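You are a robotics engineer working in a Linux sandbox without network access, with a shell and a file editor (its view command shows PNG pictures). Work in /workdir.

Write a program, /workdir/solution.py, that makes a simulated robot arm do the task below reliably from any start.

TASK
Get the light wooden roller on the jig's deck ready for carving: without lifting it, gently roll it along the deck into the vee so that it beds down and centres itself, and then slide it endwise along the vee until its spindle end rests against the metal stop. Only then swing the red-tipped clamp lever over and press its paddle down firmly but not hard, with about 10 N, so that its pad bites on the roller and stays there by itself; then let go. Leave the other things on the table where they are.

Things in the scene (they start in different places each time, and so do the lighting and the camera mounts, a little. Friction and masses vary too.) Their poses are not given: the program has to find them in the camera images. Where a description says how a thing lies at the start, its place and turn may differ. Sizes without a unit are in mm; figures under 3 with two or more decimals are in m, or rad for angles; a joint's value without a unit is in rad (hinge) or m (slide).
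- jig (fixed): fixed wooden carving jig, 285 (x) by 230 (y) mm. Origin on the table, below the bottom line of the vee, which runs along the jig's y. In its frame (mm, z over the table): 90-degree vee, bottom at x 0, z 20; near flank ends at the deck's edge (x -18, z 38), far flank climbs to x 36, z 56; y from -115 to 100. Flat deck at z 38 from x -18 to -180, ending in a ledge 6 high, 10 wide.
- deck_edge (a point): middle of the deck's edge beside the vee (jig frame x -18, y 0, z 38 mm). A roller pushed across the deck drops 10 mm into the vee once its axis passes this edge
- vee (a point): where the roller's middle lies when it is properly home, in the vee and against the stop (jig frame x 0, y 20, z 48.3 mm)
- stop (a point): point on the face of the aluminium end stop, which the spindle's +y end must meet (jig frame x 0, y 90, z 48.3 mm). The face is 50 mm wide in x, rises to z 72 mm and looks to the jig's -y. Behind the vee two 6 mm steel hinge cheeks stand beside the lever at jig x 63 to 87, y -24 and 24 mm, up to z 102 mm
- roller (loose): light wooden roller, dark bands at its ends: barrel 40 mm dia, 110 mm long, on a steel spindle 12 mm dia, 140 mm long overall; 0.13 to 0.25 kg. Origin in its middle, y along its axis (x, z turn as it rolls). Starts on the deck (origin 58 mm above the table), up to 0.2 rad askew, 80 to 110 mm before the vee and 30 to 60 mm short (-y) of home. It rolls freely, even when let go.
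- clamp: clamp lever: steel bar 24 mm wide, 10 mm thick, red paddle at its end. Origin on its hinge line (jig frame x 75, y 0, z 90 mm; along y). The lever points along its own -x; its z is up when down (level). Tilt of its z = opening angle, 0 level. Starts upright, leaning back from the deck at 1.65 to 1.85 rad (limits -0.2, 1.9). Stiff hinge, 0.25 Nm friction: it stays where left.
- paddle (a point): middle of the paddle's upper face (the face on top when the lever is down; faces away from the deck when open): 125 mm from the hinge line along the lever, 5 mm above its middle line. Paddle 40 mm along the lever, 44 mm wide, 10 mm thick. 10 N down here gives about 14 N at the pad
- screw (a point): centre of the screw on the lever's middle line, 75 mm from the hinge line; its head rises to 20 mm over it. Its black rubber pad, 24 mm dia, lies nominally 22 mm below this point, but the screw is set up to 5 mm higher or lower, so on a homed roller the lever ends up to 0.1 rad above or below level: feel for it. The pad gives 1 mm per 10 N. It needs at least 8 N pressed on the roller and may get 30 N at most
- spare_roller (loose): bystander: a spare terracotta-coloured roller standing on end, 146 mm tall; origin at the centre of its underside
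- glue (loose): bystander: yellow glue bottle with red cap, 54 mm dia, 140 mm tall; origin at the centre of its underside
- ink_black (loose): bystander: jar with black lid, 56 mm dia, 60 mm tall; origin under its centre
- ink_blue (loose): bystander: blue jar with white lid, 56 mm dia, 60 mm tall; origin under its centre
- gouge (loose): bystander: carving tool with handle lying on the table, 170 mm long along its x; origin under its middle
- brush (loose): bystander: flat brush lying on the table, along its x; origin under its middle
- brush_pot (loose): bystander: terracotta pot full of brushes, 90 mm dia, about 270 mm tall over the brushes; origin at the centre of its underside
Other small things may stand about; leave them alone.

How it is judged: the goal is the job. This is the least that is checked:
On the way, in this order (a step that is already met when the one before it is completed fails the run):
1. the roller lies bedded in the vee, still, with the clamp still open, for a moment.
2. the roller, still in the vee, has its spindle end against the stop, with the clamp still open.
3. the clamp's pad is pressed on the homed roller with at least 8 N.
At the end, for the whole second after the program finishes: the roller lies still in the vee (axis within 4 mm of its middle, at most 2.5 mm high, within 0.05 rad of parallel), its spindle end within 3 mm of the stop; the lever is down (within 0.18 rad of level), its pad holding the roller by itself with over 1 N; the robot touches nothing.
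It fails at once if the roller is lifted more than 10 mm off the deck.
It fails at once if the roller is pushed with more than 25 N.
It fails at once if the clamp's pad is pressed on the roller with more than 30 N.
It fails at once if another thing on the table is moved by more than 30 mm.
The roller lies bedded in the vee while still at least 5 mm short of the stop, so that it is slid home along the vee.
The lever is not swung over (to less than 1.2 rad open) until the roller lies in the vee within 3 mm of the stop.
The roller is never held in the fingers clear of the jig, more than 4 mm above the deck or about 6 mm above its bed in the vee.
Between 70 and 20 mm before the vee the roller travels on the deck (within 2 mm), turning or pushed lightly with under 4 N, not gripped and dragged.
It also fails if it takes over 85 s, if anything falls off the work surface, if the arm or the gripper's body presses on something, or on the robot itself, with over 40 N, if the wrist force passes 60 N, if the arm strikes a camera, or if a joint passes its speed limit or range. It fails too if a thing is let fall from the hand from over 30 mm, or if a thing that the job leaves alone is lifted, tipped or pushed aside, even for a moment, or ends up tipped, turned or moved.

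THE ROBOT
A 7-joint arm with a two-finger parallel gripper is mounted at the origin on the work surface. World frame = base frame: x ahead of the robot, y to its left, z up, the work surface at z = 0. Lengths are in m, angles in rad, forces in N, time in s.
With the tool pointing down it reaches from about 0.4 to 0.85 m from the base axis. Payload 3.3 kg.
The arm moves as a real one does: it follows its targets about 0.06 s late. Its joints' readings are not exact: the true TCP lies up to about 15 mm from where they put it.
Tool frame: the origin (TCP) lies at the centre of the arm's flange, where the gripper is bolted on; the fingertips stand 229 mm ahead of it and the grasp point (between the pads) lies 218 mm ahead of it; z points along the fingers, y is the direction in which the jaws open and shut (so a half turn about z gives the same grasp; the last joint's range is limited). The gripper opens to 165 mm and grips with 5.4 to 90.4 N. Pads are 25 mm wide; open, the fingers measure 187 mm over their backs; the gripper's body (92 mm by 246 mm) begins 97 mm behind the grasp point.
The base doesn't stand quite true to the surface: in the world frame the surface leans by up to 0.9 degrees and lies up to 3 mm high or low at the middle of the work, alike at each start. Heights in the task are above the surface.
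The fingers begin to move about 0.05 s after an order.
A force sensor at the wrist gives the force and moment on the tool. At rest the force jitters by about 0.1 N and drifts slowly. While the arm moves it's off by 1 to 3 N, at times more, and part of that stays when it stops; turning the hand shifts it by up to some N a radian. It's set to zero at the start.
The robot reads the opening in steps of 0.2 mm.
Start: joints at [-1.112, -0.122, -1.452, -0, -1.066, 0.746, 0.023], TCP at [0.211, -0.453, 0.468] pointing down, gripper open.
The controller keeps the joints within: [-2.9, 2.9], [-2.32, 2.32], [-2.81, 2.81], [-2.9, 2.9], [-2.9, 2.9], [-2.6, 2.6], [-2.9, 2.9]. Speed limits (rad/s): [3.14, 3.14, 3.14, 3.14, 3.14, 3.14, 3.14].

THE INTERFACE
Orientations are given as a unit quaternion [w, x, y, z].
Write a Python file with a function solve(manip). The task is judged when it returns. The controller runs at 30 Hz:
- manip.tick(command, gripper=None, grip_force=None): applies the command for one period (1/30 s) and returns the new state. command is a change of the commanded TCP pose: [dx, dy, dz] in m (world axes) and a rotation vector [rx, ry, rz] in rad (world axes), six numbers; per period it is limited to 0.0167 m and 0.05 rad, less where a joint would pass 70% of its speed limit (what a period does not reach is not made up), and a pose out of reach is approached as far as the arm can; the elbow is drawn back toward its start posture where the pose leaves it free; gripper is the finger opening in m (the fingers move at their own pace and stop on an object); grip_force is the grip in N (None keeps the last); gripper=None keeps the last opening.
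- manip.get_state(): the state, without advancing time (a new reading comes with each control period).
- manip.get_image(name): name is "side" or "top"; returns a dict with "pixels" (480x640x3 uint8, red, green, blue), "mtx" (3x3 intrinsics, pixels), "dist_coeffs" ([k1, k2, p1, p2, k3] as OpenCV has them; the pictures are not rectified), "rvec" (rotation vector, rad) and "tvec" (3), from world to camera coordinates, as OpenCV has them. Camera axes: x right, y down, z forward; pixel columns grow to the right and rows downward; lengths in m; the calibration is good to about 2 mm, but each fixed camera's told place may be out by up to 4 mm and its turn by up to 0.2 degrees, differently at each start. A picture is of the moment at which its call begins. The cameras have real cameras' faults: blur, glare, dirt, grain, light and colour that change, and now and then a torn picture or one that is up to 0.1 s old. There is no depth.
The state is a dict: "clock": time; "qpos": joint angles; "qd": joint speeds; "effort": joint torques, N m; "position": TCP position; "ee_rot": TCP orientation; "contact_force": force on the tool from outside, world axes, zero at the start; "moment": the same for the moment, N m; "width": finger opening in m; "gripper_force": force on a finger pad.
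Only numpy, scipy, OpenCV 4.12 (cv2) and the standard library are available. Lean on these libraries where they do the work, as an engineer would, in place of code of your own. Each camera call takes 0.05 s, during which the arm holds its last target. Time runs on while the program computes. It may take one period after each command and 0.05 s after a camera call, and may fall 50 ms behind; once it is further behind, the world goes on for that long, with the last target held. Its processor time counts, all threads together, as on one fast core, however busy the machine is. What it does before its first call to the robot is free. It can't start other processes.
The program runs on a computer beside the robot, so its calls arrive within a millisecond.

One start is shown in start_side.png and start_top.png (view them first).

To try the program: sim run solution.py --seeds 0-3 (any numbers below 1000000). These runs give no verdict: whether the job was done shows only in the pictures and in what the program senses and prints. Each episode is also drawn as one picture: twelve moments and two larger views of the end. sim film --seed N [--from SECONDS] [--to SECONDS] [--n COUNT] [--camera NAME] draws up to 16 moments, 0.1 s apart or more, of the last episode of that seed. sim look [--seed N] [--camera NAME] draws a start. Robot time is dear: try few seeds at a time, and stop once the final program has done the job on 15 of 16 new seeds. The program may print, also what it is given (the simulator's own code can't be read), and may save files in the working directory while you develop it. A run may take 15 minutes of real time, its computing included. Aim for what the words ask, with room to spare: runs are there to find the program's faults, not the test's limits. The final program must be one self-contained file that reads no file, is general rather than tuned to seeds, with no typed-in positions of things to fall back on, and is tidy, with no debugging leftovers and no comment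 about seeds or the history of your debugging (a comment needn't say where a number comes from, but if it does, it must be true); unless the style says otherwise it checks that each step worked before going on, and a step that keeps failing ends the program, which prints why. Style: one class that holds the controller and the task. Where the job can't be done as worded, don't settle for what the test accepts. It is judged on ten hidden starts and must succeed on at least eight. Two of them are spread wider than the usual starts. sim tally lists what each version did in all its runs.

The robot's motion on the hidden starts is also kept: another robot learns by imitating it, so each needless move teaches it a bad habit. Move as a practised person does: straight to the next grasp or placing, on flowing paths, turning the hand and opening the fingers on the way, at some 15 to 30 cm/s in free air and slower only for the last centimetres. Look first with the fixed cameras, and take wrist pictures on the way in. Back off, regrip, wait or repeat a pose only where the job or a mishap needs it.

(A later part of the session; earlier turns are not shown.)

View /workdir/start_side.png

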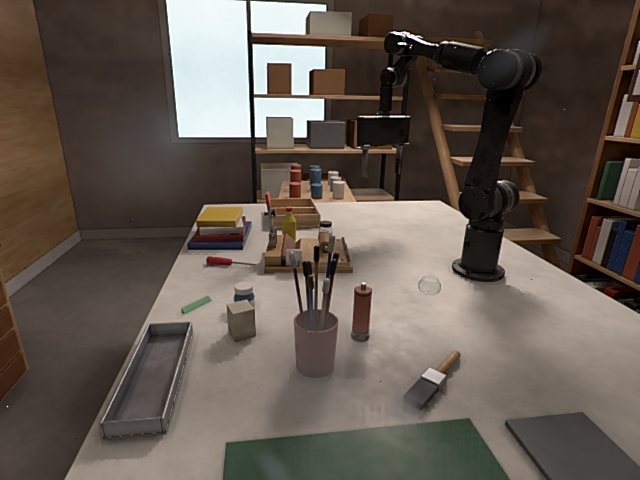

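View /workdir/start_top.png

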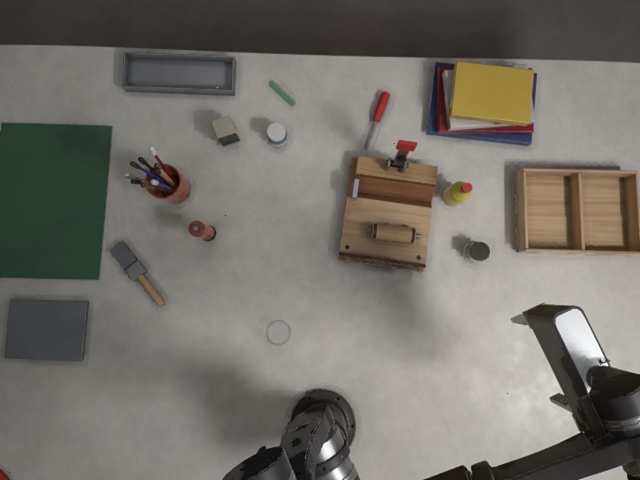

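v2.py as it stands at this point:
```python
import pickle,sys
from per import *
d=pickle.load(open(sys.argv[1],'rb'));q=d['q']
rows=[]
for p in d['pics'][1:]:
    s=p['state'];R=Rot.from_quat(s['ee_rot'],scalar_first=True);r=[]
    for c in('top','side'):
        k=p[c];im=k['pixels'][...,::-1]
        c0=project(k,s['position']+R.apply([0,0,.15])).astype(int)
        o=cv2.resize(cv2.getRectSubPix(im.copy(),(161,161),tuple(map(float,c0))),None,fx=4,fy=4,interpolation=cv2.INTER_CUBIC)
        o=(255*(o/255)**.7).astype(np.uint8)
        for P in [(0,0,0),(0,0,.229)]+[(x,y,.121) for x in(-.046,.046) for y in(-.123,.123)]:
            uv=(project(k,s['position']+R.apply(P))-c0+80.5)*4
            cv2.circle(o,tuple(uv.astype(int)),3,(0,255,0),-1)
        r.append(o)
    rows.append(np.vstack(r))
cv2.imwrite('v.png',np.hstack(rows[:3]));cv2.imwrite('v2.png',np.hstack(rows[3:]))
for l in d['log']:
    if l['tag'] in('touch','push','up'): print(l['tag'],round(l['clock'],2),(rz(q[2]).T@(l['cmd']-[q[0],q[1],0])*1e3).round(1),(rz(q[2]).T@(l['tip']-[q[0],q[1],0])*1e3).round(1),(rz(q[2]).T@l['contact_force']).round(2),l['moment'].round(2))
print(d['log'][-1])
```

```bash
cd /workdir; cat > body2.py <<'E'
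def solve(m):
    a=A(m);ims=[m.get_image('top') for _ in range(3)];k=ims[0]
    a.pics.append(dict(name='start',state=a.s,top=k,side=m.get_image('side')))
    ch=channels(np.median([i['pixels'] for i in ims],0));q,_=fine(ch,k,coarse(ch,k)[0]);r,sc=roller(ch,k,q);print(q,r,sc)
    off=np.array([.010,0,0])
    W=lambda *p:place(q,np.array(p,float)+off);D=lambda *p:rz(q[2])@np.array(p,float)
    R0=Rot.from_matrix([[0,1,0],[1,0,0],[0,0,-1]])
    H=lambda t:Rot.from_euler('z',q[2])*Rot.from_euler('y',-t)*R0
    try:
        a.tag='go';a.move(W(r[0]-.043,r[1],.15),H(.35),g=0);a.pic('high')
        a.move(W(r[0]-.043,r[1],.09));a.pic('hover')
        a.move(W(r[0]-.043,r[1],.06))
        a.tag='touch';print(a.guard(D(0,0,-1),.03,.02,3),a.tip(),a.s['qpos']);a.pic('touch')
        off[2]=a.tip()[2]-.0418-.0012
        a.tag='up';a.move(W(r[0]-.043,r[1],.0448))
        a.tag='push';print(a.guard(D(1,0,0),-.043-(r[0]-.043),.05,5));a.pic('pushed')
        a.tag='go';a.move(W(-.05,-.125,.09));a.move(W(0,-.13,.09),H(0));a.pic('end')
        a.move(W(0,-.13,.043));a.tag='slide';print(a.guard(D(0,1,0),.08,.025,5));a.hold(5)
        a.tag='go';a.move(W(0,-.08,.06));a.move(W(.08,-.08,.213));a.move(W(.135,-.06,.213));a.move(W(.135,0,.213));a.pic('lever')
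        a.tag='swing'
        for th in np.arange(2.05,.2,-.02):
            c=lever_pts(th,.125,0,.005);a.step(W(c[0]+.011*min(1,th/.6),0,c[2]),a.R)
        a.tag='press';print(a.guard(D(0,0,-1),.05,.015,7));a.hold(10)
        a.tag='rel';a.move(a.ctip()+[0,0,.008],v=.01);a.tag='go';a.move(a.ctip()+D(0,-.1,.08));a.pic('done')
    finally:
        pickle.dump(dict(log=a.log,pics=a.pics,q=q,r=r),open('data/f_%d.pkl'%int(abs(k['tvec'][0])*1e6),'wb'))
E
cat per.py head.py body2.py > exp.py; sim run exp.py --seeds 1; sed -i "s/in('touch','push','up')/in sys.argv[2:]/; s/rows\[3:\]/rows[3:6]/" v2.py;  python3 v2.py data/f_33630.pkl up push slide swing press rel | awk 'NR%2==0'
```

View /workdir/v.png

View /workdir/v2.png

```text
seed 1: ran (26.0 s, 0.07 s of it while the program computed)
  peaks (forces smoothed over 0.04 s; joint_speed as a share of its limit): {'wrist_N': 12.4, 'joint_speed': 0.47}
  printed:
    [0.56548115 0.15674211 0.26698732] [-0.103 -0.026 -0.025] 0.8731821179389954
    True [0.43950762 0.09530723 0.04639843] [ 0.22498174 -0.61776108 -2.23351661  0.01404459 -0.99019011  0.18748104
      1.52902977]
    False
    True
    True
seed 1 drawn, picture: /workdir/pics/film_4_1.png
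1 run
up 7.27 [-136.   -26.    44.5] [-137.7  -26.    46.4] [-4.76  0.5  11.31] [-0.13  0.96  0.03]
up 7.33 [-136.   -26.    45.7] [-137.6  -26.    46.4] [-4.82  0.56 11.24] [-0.15  0.95  0.03]
up 7.4 [-136.   -26.    47.1] [-137.7  -26.    46.5] [-2.81  0.2   6.98] [-0.13  0.77  0.02]
up 7.47 [-136.  -26.   48.] [-137.7  -26.    46.6] [-0.26  0.05  2.04] [-0.1   0.51  0.  ]
push 7.53 [-136.   -26.    48.2] [-137.9  -26.    46.7] [ 0.13  0.19 -0.01] [-0.09  0.47 -0.  ]
push 7.6 [-136.   -26.    48.2] [-138.4  -26.    46.7] [ 0.14  0.29 -0.13] [-0.1  0.5  0. ]
push 7.67 [-132.7  -26.    48.2] [-138.2  -26.    47.1] [-1.1  -0.67  0.12] [-0.11  0.56 -0.01]
push 7.73 [-129.3  -26.    48.2] [-135.2  -26.1   47.8] [-0.81 -0.33  1.16] [-0.12  0.52  0.01]
push 7.8 [-126.   -26.    48.2] [-131.1  -26.2   48.7] [-0.63 -0.03  1.41] [-0.09  0.48  0.01]
push 7.87 [-122.7  -26.    48.2] [-127.3  -26.2   49.1] [-0.4   0.34 -0.2 ] [-0.12  0.46  0.02]
push 7.93 [-119.3  -26.    48.2] [-123.8  -26.1   49.3] [-0.32 -0.57  0.62] [-0.12  0.49  0.01]
push 8.0 [-116.   -26.    48.2] [-120.4  -26.    49.4] [-0.06  0.49  0.7 ] [-0.11  0.5  -0.01]
push 8.07 [-112.7  -26.    48.2] [-117.4  -25.8   49.1] [-1.25  1.78  0.08] [-0.13  0.57 -0.01]
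push 8.13 [-109.3  -26.    48.2] [-113.7  -25.8   49.3] [0.45 0.28 0.17] [-0.08  0.49  0.01]
push 8.2 [-106.   -26.    48.2] [-110.1  -25.9   49.4] [ 0.48  1.22 -0.5 ] [-0.1   0.47  0.  ]
push 8.27 [-102.7  -26.    48.2] [-106.8  -25.9   49.4] [-0.67  0.35  0.02] [-0.11  0.49  0.01]
push 8.33 [-99.3 -26.   48.2] [-103.6  -25.9   49.3] [-0.58 -0.07  0.19] [-0.11  0.51 -0.01]
push 8.4 [-96.  -26.   48.2] [-100.3  -26.    49.3] [0.25 0.05 0.48] [-0.1   0.5   0.01]
push 8.47 [-92.7 -26.   48.2] [-96.9 -26.   49.3] [-0.07  0.2  -0.37] [-0.1   0.52  0.01]
push 8.53 [-89.3 -26.   48.2] [-93.6 -26.   49.3] [-0.67  0.54 -0.05] [-0.1   0.49  0.01]
push 8.6 [-86.  -26.   48.2] [-90.2 -26.   49.3] [-0.38  1.3  -0.44] [-0.1   0.5   0.03]
push 8.67 [-82.7 -26.   48.2] [-86.9 -26.   49.4] [-0.64  0.54 -0.28] [-0.11  0.5  -0.01]
push 8.73 [-79.3 -26.   48.2] [-83.6 -26.   49.4] [ 0.3  -0.21 -0.46] [-0.11  0.5   0.  ]
push 8.8 [-76.  -26.   48.2] [-80.2 -26.   49.3] [-0.   -0.13 -0.01] [-0.1   0.51  0.01]
push 8.87 [-72.7 -26.   48.2] [-76.9 -26.1  49.3] [-0.81 -0.21  0.26] [-0.1   0.52  0.01]
push 8.93 [-69.3 -26.   48.2] [-73.6 -26.1  49.3] [-0.83  0.55 -0.91] [-0.12  0.51  0.01]
push 9.0 [-66.  -26.   48.2] [-70.3 -26.   49.3] [-0.36 -0.07 -0.5 ] [-0.12  0.5   0.01]
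push 9.07 [-62.7 -26.   48.2] [-66.9 -26.1  49.3] [ 0.1  -0.02 -0.04] [-0.13  0.5  -0.  ]
push 9.13 [-59.3 -26.   48.2] [-63.6 -26.1  49.3] [-0.52  0.18  0.66] [-0.11  0.5  -0.  ]
push 9.2 [-56.  -26.   48.2] [-60.2 -26.1  49.3] [0.52 0.26 0.93] [-0.11  0.51  0.01]
push 9.27 [-52.7 -26.   48.2] [-56.9 -26.1  49.4] [-0.16  0.65 -0.33] [-0.12  0.51  0.01]
push 9.33 [-49.3 -26.   48.2] [-53.6 -26.1  49.4] [-0.34  0.14  0.37] [-0.11  0.49  0.01]
push 9.4 [-46.  -26.   48.2] [-50.2 -26.1  49.4] [-0.51  0.6  -0.68] [-0.1   0.5   0.01]
push 9.47 [-42.7 -26.   48.2] [-46.9 -26.1  49.4] [-0.25  0.57 -0.22] [-0.12  0.51  0.  ]
push 9.53 [-39.3 -26.   48.2] [-43.6 -26.1  49.4] [-0.61  0.66 -0.04] [-0.11  0.51  0.  ]
push 9.6 [-36.  -26.   48.2] [-40.3 -26.1  49.3] [-0.24  0.98  0.58] [-0.12  0.5   0.  ]
push 9.67 [-34.3 -26.   48.2] [-36.9 -26.1  49.4] [ 1.33 -0.31 -0.09] [-0.07  0.43  0.01]
push 9.73 [-34.3 -26.   48.2] [-35.5 -26.1  49.6] [0.77 0.33 0.49] [-0.09  0.43  0.  ]
push 9.8 [-34.3 -26.   48.2] [-35.7 -26.1  49.5] [-0.47  0.27  0.29] [-0.1   0.49  0.01]
slide 11.87 [  10.  -130.    46.4] [   6.1 -129.2   46.7] [-0.89  0.14 -1.77] [ 0.02  0.01 -0.  ]
slide 11.93 [  10.  -129.2   46.4] [   7.2 -129.6   46.7] [ 1.2  -0.75  0.96] [ 0.03 -0.12 -0.  ]
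slide 12.0 [  10.  -127.5   46.4] [   7.6 -129.5   46.8] [ 0.28 -0.76  0.15] [ 0.01 -0.01 -0.01]
slide 12.07 [  10.  -125.8   46.4] [   7.9 -129.    46.7] [ 0.2  -0.27 -0.17] [ 0.   -0.01 -0.01]
slide 12.13 [  10.  -124.2   46.4] [   8.5 -127.9   46.8] [ 0.28 -0.13 -0.33] [ 0.02 -0.04 -0.01]
slide 12.2 [  10.  -122.5   46.4] [   8.7 -126.4   47. ] [0.37 0.27 0.44] [ 0.01 -0.06 -0.01]
slide 12.27 [  10.  -120.8   46.4] [   8.6 -124.3   47.2] [ 0.31  0.48 -0.3 ] [ 0.03 -0.04  0.01]
slide 12.33 [  10.  -119.2   46.4] [   8.6 -122.1   47.3] [ 0.66 -1.29 -0.3 ] [-0.12 -0.09  0.01]
slide 12.4 [  10.  -117.5   46.4] [   8.6 -120.    47.4] [ 0.44 -1.1   0.13] [-0.12 -0.13  0.01]
slide 12.47 [  10.  -115.8   46.4] [   8.5 -117.9   47.5] [ 0.23 -0.17  0.33] [-0.09 -0.13  0.  ]
slide 12.53 [  10.  -114.2   46.4] [   8.5 -116.    47.6] [ 0.23 -0.52  0.3 ] [-0.1  -0.16  0.  ]
slide 12.6 [  10.  -112.5   46.4] [   8.5 -114.1   47.7] [0.52 0.02 0.18] [-0.1  -0.18  0.  ]
slide 12.67 [  10.  -110.8   46.4] [   8.5 -112.3   47.7] [ 0.7  -0.43  0.7 ] [-0.08 -0.16 -0.01]
slide 12.73 [  10.  -109.2   46.4] [   8.5 -110.6   47.8] [ 0.19 -0.86  0.49] [-0.1  -0.18 -0.  ]
slide 12.8 [  10.  -107.5   46.4] [   8.4 -109.    47.8] [ 0.48 -0.68 -0.27] [-0.11 -0.19 -0.  ]
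slide 12.87 [  10.  -105.8   46.4] [   8.4 -107.4   47.8] [ 1.13 -0.7  -0.52] [-0.1  -0.2  -0.01]
slide 12.93 [  10.  -104.2   46.4] [   8.4 -105.9   47.8] [ 1.49 -0.65  0.16] [-0.11 -0.23  0.  ]
slide 13.0 [  10.  -102.5   46.4] [   8.4 -104.2   47.8] [ 0.62 -1.51  0.45] [-0.11 -0.23  0.  ]
slide 13.07 [  10.  -100.8   46.4] [   8.4 -102.5   47.8] [ 0.88 -0.67  0.12] [-0.1  -0.24 -0.  ]
slide 13.13 [ 10.  -99.2  46.4] [   8.4 -100.8   47.8] [ 1.22 -0.29  0.66] [-0.09 -0.25 -0.02]
slide 13.2 [ 10.  -97.5  46.4] [  8.4 -99.1  47.8] [ 0.6  -0.65  0.63] [-0.1  -0.27  0.02]
slide 13.27 [ 10.  -95.8  46.4] [  8.4 -97.4  47.8] [ 1.84 -0.19  0.18] [-0.09 -0.28 -0.01]
slide 13.33 [ 10.  -94.2  46.4] [  8.4 -95.7  47.8] [ 1.7  -0.65  0.1 ] [-0.12 -0.29 -0.01]
slide 13.4 [ 10.  -92.5  46.4] [  8.4 -94.   47.8] [ 1.06 -1.18  0.24] [-0.1  -0.29 -0.  ]
slide 13.47 [ 10.  -90.8  46.4] [  8.3 -92.4  47.8] [ 0.73 -1.1   0.56] [-0.1  -0.27 -0.01]
slide 13.53 [ 10.  -89.2  46.4] [  8.2 -90.7  47.7] [ 0.98 -0.62  0.11] [-0.12 -0.27 -0.01]
slide 13.6 [ 10.  -87.5  46.4] [  8.2 -89.   47.8] [ 0.77 -1.34  0.01] [-0.13 -0.28 -0.02]
slide 13.67 [ 10.  -85.8  46.4] [  8.2 -87.3  47.7] [ 1.7  -0.92  0.14] [-0.11 -0.28  0.  ]
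slide 13.73 [ 10.  -84.2  46.4] [  8.2 -85.7  47.7] [ 1.09 -0.56  0.09] [-0.13 -0.29  0.01]
slide 13.8 [ 10.  -82.5  46.4] [  8.2 -84.   47.7] [ 1.27 -1.5  -0.25] [-0.13 -0.28 -0.01]
slide 13.87 [ 10.  -80.8  46.4] [  8.2 -82.4  47.8] [ 1.38 -0.87 -0.08] [-0.15 -0.29 -0.  ]
slide 13.93 [ 10.  -79.2  46.4] [  8.2 -80.6  47.7] [ 0.81 -0.56  0.07] [-0.14 -0.28  0.  ]
slide 14.0 [ 10.  -77.5  46.4] [  8.2 -78.9  47.7] [ 0.9  -1.13  0.39] [-0.13 -0.28 -0.01]
slide 14.07 [ 10.  -75.8  46.4] [  8.2 -77.2  47.7] [ 0.72 -1.16  0.72] [-0.13 -0.26 -0.01]
slide 14.13 [ 10.  -74.2  46.4] [  8.2 -75.5  47.7] [ 0.95 -0.89  0.43] [-0.13 -0.27 -0.  ]
slide 14.2 [ 10.  -72.5  46.4] [  8.1 -73.8  47.7] [ 1.39 -0.98  1.15] [-0.14 -0.26 -0.  ]
slide 14.27 [ 10.  -70.8  46.4] [  8.2 -72.2  47.7] [ 0.72 -1.09  0.77] [-0.14 -0.26 -0.  ]
slide 14.33 [ 10.  -69.2  46.4] [  8.2 -71.6  47.7] [ 0.55 -2.38  0.25] [-0.49 -0.38  0.  ]
slide 14.4 [ 10.  -67.5  46.4] [  8.2 -71.4  47.8] [ 0.45 -6.88  0.04] [-1.59 -0.64  0.04]
slide 14.47 [ 10.  -67.5  46.4] [  8.2 -71.4  47.8] [ 0.5  -7.37 -0.59] [-1.77 -0.69  0.05]
slide 14.53 [ 10.  -67.5  46.4] [  8.2 -71.5  47.8] [ 0.49 -7.39 -0.34] [-1.7  -0.69  0.03]
swing 17.3 [158.1   0.  202. ] [142.9   1.5 217.6] [-0.4  -0.1   0.18] [ 0.06 -0.07  0.01]
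swing 17.37 [153.7   0.  204.4] [152.8   0.8 210. ] [ 9.6  -0.17 -5.11] [ 0.37 -0.94 -0.01]
swing 17.43 [149.2  -0.  206.6] [ 1.489e+02 -2.000e-01  2.072e+02] [-0.68 -0.21 -2.07] [ 0.    0.02 -0.01]
swing 17.5 [144.6  -0.  208.7] [144.8  -0.9 209.5] [ 0.77  0.04 -0.73] [ 0.02 -0.07 -0.  ]
swing 17.57 [140.   -0.  210.5] [140.4  -1.2 212.5] [ 0.01  0.51 -0.13] [ 0.02 -0.06 -0.  ]
swing 17.63 [135.3   0.  212.2] [135.7  -1.3 214.8] [-0.38 -0.06 -0.03] [ 0.03 -0.05 -0.  ]
swing 17.7 [130.5   0.  213.6] [130.9  -1.  216.5] [ 1.09  1.25 -0.71] [ 0.02 -0.04 -0.01]
swing 17.77 [125.6   0.  214.9] [125.9  -0.4 217.9] [-0.47  0.44  0.26] [ 0.05 -0.05 -0.01]
swing 17.83 [120.8  -0.  216. ] [ 1.214e+02 -1.000e-01  2.190e+02] [1.95 1.38 0.07] [ 0.26 -0.33 -0.01]
swing 17.9 [115.8  -0.  216.9] [ 1.171e+02 -2.000e-01  2.199e+02] [ 3.08  1.38 -0.69] [ 0.33 -0.45  0.02]
swing 17.97 [110.9   0.  217.6] [ 1.119e+02 -2.000e-01  2.207e+02] [ 2.72  1.26 -1.23] [ 0.35 -0.4  -0.01]
swing 18.03 [105.9  -0.  218.1] [ 1.066e+02 -2.000e-01  2.212e+02] [ 2.39  1.85 -1.11] [ 0.34 -0.4  -0.01]
swing 18.1 [100.9   0.  218.4] [ 1.014e+02 -2.000e-01  2.216e+02] [ 2.91  0.6  -0.94] [ 0.32 -0.41 -0.01]
swing 18.17 [ 95.9   0.  218.5] [ 9.630e+01 -2.000e-01  2.218e+02] [ 1.53  0.89 -0.85] [ 0.29 -0.42  0.  ]
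swing 18.23 [ 90.9  -0.  218.4] [ 91.4  -0.3 221.9] [ 2.19  0.66 -0.56] [ 0.28 -0.54  0.01]
swing 18.3 [ 85.9   0.  218.1] [ 86.3  -0.3 221.8] [ 3.04  0.82 -1.18] [ 0.25 -0.55  0.01]
swing 18.37 [ 80.9   0.  217.6] [ 81.3  -0.3 221.4] [ 2.72 -0.26 -1.45] [ 0.18 -0.55  0.01]
swing 18.43 [ 76.   -0.  216.9] [ 76.2  -0.4 220.9] [ 2.47 -0.11 -0.7 ] [ 0.16 -0.57  0.01]
swing 18.5 [ 71.  -0. 216.] [ 71.2  -0.4 220.1] [ 1.75  0.32 -0.17] [ 0.12 -0.57  0.01]
swing 18.57 [ 66.2  -0.  214.9] [ 66.3  -0.4 219.2] [ 1.18 -0.82 -0.55] [ 0.06 -0.6   0.02]
swing 18.63 [ 61.3   0.  213.6] [ 61.4  -0.4 218.1] [ 2.39 -0.5  -1.05] [ 0.1  -0.58  0.01]
swing 18.7 [ 56.6  -0.  212.1] [ 56.5  -0.4 216.7] [ 2.37 -1.03 -0.42] [ 0.08 -0.58  0.02]
swing 18.77 [ 51.8   0.  210.4] [ 51.8  -0.5 215.2] [ 2.08  0.39 -0.48] [ 0.1  -0.58  0.02]
swing 18.83 [ 47.2  -0.  208.6] [ 47.   -0.4 213.5] [ 2.09 -0.01  0.14] [ 0.06 -0.56  0.01]
swing 18.9 [ 42.6   0.  206.5] [ 42.4  -0.4 211.6] [ 1.97 -1.11  0.44] [ 0.05 -0.54  0.01]
swing 18.97 [ 38.1  -0.  204.3] [ 37.8  -0.5 209.5] [ 2.08 -0.06 -0.61] [ 0.07 -0.54  0.  ]
swing 19.03 [ 33.8   0.  201.9] [ 33.4  -0.5 207.3] [ 1.58  0.02 -0.1 ] [ 0.08 -0.54  0.01]
swing 19.1 [ 29.5   0.  199.3] [ 29.   -0.5 204.8] [ 2.17 -0.08 -0.66] [ 0.05 -0.54  0.  ]
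swing 19.17 [ 25.3  -0.  196.6] [ 24.7  -0.5 202.2] [ 0.94 -1.37  0.13] [ 0.06 -0.53  0.  ]
swing 19.23 [ 21.2   0.  193.7] [ 20.6  -0.5 199.4] [ 2.96 -1.36 -0.  ] [ 0.06 -0.51  0.  ]
swing 19.3 [ 17.3   0.  190.6] [ 16.5  -0.5 196.4] [ 2.14 -0.77 -0.93] [ 0.03 -0.51  0.01]
swing 19.37 [ 13.4   0.  187.4] [ 12.6  -0.5 193.3] [ 2.11 -1.09  0.01] [ 0.06 -0.48  0.  ]
swing 19.43 [  9.7   0.  184. ] [  8.8  -0.5 190. ] [ 2.03 -0.47  0.14] [ 0.05 -0.48  0.02]
swing 19.5 [  6.2   0.  180.5] [  5.1  -0.5 186.6] [2.03 0.01 0.63] [ 0.06 -0.48  0.01]
swing 19.57 [  2.8  -0.  176.8] [  1.6  -0.5 183. ] [ 1.81 -0.46 -0.15] [ 0.05 -0.43  0.02]
swing 19.63 [ -0.5   0.  173. ] [ -1.8  -0.4 179.3] [ 1.18 -0.6   0.67] [ 0.02 -0.43  0.02]
swing 19.7 [ -3.6  -0.  169.1] [ -5.1  -0.4 175.4] [ 0.24 -1.09  1.07] [ 0.03 -0.43  0.01]
swing 19.77 [ -7.1  -0.  165.1] [ -8.1  -0.4 171.5] [ 2.49 -1.27  0.41] [ 0.06 -0.43  0.01]
swing 19.83 [-10.6   0.  160.9] [-11.6  -0.3 167.4] [ 2.57 -0.75  0.71] [ 0.08 -0.4   0.  ]
swing 19.9 [-14.    0.  156.6] [-1.520e+01 -1.000e-01  1.632e+02] [1.48 0.25 0.51] [ 0.08 -0.38  0.01]
swing 19.97 [-17.1   0.  152.3] [-18.6   0.  158.9] [1.73 0.16 0.86] [ 0.07 -0.37  0.01]
swing 20.03 [-20.1   0.  147.8] [-21.7   0.2 154.5] [0.69 0.08 0.52] [ 0.07 -0.34  0.01]
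swing 20.1 [-22.9  -0.  143.3] [-24.6   0.4 150. ] [ 1.08  0.8  -0.14] [ 0.07 -0.35 -0.01]
swing 20.17 [-25.6   0.  138.6] [-27.4   0.6 145.5] [1.41 0.28 1.41] [ 0.07 -0.33 -0.01]
swing 20.23 [-28.   -0.  133.9] [-30.    0.8 140.8] [1.94 1.19 0.92] [ 0.06 -0.32  0.01]
swing 20.3 [-30.3   0.  129.2] [-32.6   1.  136.1] [ 1.06 -0.14  0.06] [ 0.06 -0.3  -0.  ]
swing 20.37 [-32.4   0.  124.3] [-35.1   1.  131.2] [ 1.22 -0.32  1.22] [ 0.1  -0.3  -0.01]
press 20.43 [-32.4   0.  124.3] [-37.6   1.  127.3] [ 0.27  0.48 -2.42] [ 0.04 -0.04 -0.01]
press 20.5 [-32.4   0.  123.8] [-37.8   1.  126.7] [ 0.09 -0.14  0.04] [ 0.03 -0.01 -0.  ]
press 20.57 [-32.4   0.  122.8] [-37.5   1.  126.5] [ 0.02 -0.35  1.28] [ 0.02  0.06 -0.02]
press 20.63 [-32.4   0.  121.8] [-37.6   0.9 126. ] [-0.31 -0.01  1.18] [ 0.13  0.11 -0.02]
press 20.7 [-32.4   0.  120.8] [-37.7   0.8 125.3] [0.06 0.37 1.76] [ 0.2  0.1 -0. ]
press 20.77 [-32.4   0.  119.8] [-37.7   0.7 124.6] [-0.49  0.42  1.3 ] [ 0.18  0.12 -0.01]
press 20.83 [-32.4   0.  118.8] [-37.5   0.5 123.8] [-0.81 -0.2   1.41] [ 0.07  0.15 -0.01]
press 20.9 [-32.4   0.  117.8] [-37.1   0.3 123. ] [-1.16 -0.62  0.59] [ 0.04  0.16 -0.  ]
press 20.97 [-32.4   0.  116.8] [-36.7   0.2 122.1] [-0.63  0.16  1.17] [0.05 0.17 0.  ]
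press 21.03 [-32.4   0.  115.8] [-3.65e+01  1.00e-01  1.21e+02] [-0.43  0.28  1.06] [ 0.02  0.17 -0.02]
press 21.1 [-32.4   0.  114.8] [-36.4   0.  119.8] [-0.47 -0.02  1.09] [ 0.02  0.16 -0.01]
press 21.17 [-32.4   0.  113.8] [-36.3   0.  118.5] [-0.5   0.02  0.47] [ 0.01  0.17 -0.01]
press 21.23 [-32.4   0.  112.8] [-36.3  -0.  117.3] [-0.94  0.06  0.64] [-0.01  0.16 -0.  ]
press 21.3 [-32.4   0.  111.8] [-3.620e+01 -1.000e-01  1.162e+02] [-0.3   0.33  1.09] [-0.01  0.15 -0.01]
press 21.37 [-32.4   0.  110.8] [-36.2  -0.  115. ] [-0.7  -0.09  1.14] [-0.    0.18 -0.  ]
press 21.43 [-32.4   0.  109.8] [-36.1  -0.  114. ] [-0.51  0.08  1.35] [-0.01  0.17  0.  ]
press 21.5 [-32.4   0.  108.8] [-36.2  -0.  112.9] [-1.08  0.39  0.97] [-0.01  0.17  0.  ]
press 21.57 [-32.4   0.  107.8] [-36.1  -0.  111.9] [-0.79 -0.14  1.29] [ 0.    0.17 -0.  ]
press 21.63 [-32.4   0.  106.8] [-36.1  -0.  110.9] [-0.47 -0.15  1.14] [ 0.    0.17 -0.  ]
press 21.7 [-32.4   0.  105.8] [-36.1  -0.  109.9] [-0.81  0.05  1.5 ] [-0.01  0.19  0.  ]
press 21.77 [-32.4   0.  104.8] [-36.1  -0.  108.9] [-0.54  0.02  1.24] [-0.    0.17  0.01]
press 21.83 [-32.4   0.  103.8] [-36.1  -0.  108. ] [-0.69  0.38  3.18] [-0.01  0.28 -0.02]
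press 21.9 [-32.4   0.  102.8] [-36.2  -0.  107.3] [-1.96  0.33  5.09] [-0.02  0.44 -0.  ]
press 21.97 [-32.4   0.  101.8] [-36.2  -0.  106.7] [-2.42  0.43  6.44] [-0.06  0.59 -0.01]
press 22.03 [-32.4   0.  101.8] [-36.3  -0.  106.3] [-2.2   0.56  7.33] [-0.06  0.64  0.  ]
press 22.1 [-32.4   0.  101.8] [-36.3  -0.  106.3] [-2.25  0.5   7.28] [-0.05  0.64 -0.02]
press 22.17 [-32.4   0.  101.8] [-36.2  -0.  106.3] [-2.2   0.46  7.47] [-0.06  0.66 -0.01]
press 22.23 [-32.4   0.  101.8] [-36.2  -0.  106.3] [-2.23  0.42  7.32] [-0.06  0.66 -0.01]
press 22.3 [-32.4   0.  101.8] [-36.2  -0.  106.3] [-2.26  0.49  7.43] [-0.07  0.65 -0.01]
rel 22.37 [-32.4   0.  101.9] [-36.2   0.  106.3] [-2.26  0.52  7.41] [-0.05  0.65  0.  ]
rel 22.43 [-32.4   0.  102.1] [-36.3  -0.  106.2] [-2.3   0.38  7.39] [-0.06  0.65 -0.01]
rel 22.5 [-32.4   0.  102.4] [-36.2  -0.  106.3] [-2.34  0.5   7.41] [-0.07  0.65  0.  ]
rel 22.57 [-32.4   0.  102.8] [-36.3  -0.  106.3] [-2.3   0.51  7.35] [-0.05  0.65 -0.01]
rel 22.63 [-32.4   0.  103.3] [-36.2  -0.  106.3] [-2.34  0.42  7.39] [-0.07  0.66 -0.  ]
rel 22.7 [-32.4   0.  103.9] [-36.3   0.  106.3] [-2.38  0.4   7.4 ] [-0.05  0.67 -0.  ]
rel 22.77 [-32.4   0.  104.5] [-36.3  -0.  106.3] [-1.96  0.46  7.3 ] [-0.02  0.59 -0.01]
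rel 22.83 [-32.4   0.  105.2] [-36.3  -0.  106.3] [-1.43  0.41  4.8 ] [-0.01  0.43 -0.  ]
rel 22.9 [-32.4   0.  105.8] [-36.3  -0.  106.4] [-0.81  0.35  3.12] [0.01 0.29 0.  ]
rel 22.97 [-32.4   0.  106.5] [-36.2  -0.  107. ] [-0.25  0.6   1.57] [ 0.03  0.14 -0.  ]
rel 23.03 [-32.4   0.  107.2] [-35.9  -0.  107.6] [-0.31  0.47 -0.16] [0.02 0.   0.01]
rel 23.1 [-32.4   0.  107.8] [-34.3   0.  108.5] [ 0.9   0.9  -0.44] [ 0.06 -0.14  0.  ]
rel 23.17 [-32.4   0.  108.3] [-34.9  -0.  109.4] [ 0.52 -0.2  -0.1 ] [ 0.03 -0.04  0.01]
rel 23.23 [-32.4   0.  108.8] [-3.530e+01 -1.000e-01  1.101e+02] [0.56 0.02 0.12] [ 0.05 -0.03  0.  ]
rel 23.3 [-32.4   0.  109.2] [-3.550e+01 -1.000e-01  1.107e+02] [0.48 0.29 0.39] [ 0.03 -0.04 -0.01]
rel 23.37 [-32.4   0.  109.6] [-3.570e+01 -1.000e-01  1.114e+02] [-0.02 -0.11  0.11] [ 0.03 -0.04 -0.  ]
rel 23.43 [-32.4   0.  109.8] [-3.57e+01 -1.00e-01  1.12e+02] [0.43 0.35 0.03] [ 0.03 -0.02 -0.  ]
rel 23.5 [-32.4   0.  109.8] [-3.580e+01 -1.000e-01  1.125e+02] [ 0.2   0.08 -0.08] [ 0.03 -0.04 -0.01]
        0.7247835 ,  1.42024214]), 'qd': array([ 1.70902822e-02,  4.81383163e-03, -5.06456814e-04,  3.63264044e-03,
         1.72479697,   0.48732588,  -0.0523534 ]), 'position': array([0.55741922, 0.0503214 , 0.42257207]), 'ee_rot': array([ 3.89229064e-04,  6.08651102e-01,  7.93436947e-01, -1.22310409e-03]), 'contact_force': array([ 0.05040339,  0.0568489 , -0.2254355 ]), 'moment': array([ 0.03146344, -0.02938713, -0.010291  ]), 'gripper_force': 0.0, 'width': 0.000492, 'tag': 'go', 'cmd': array([0.56064882, 0.05174726, 0.1898389 ]), 'tip': array([0.55721971, 0.04976843, 0.19357283])}
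```

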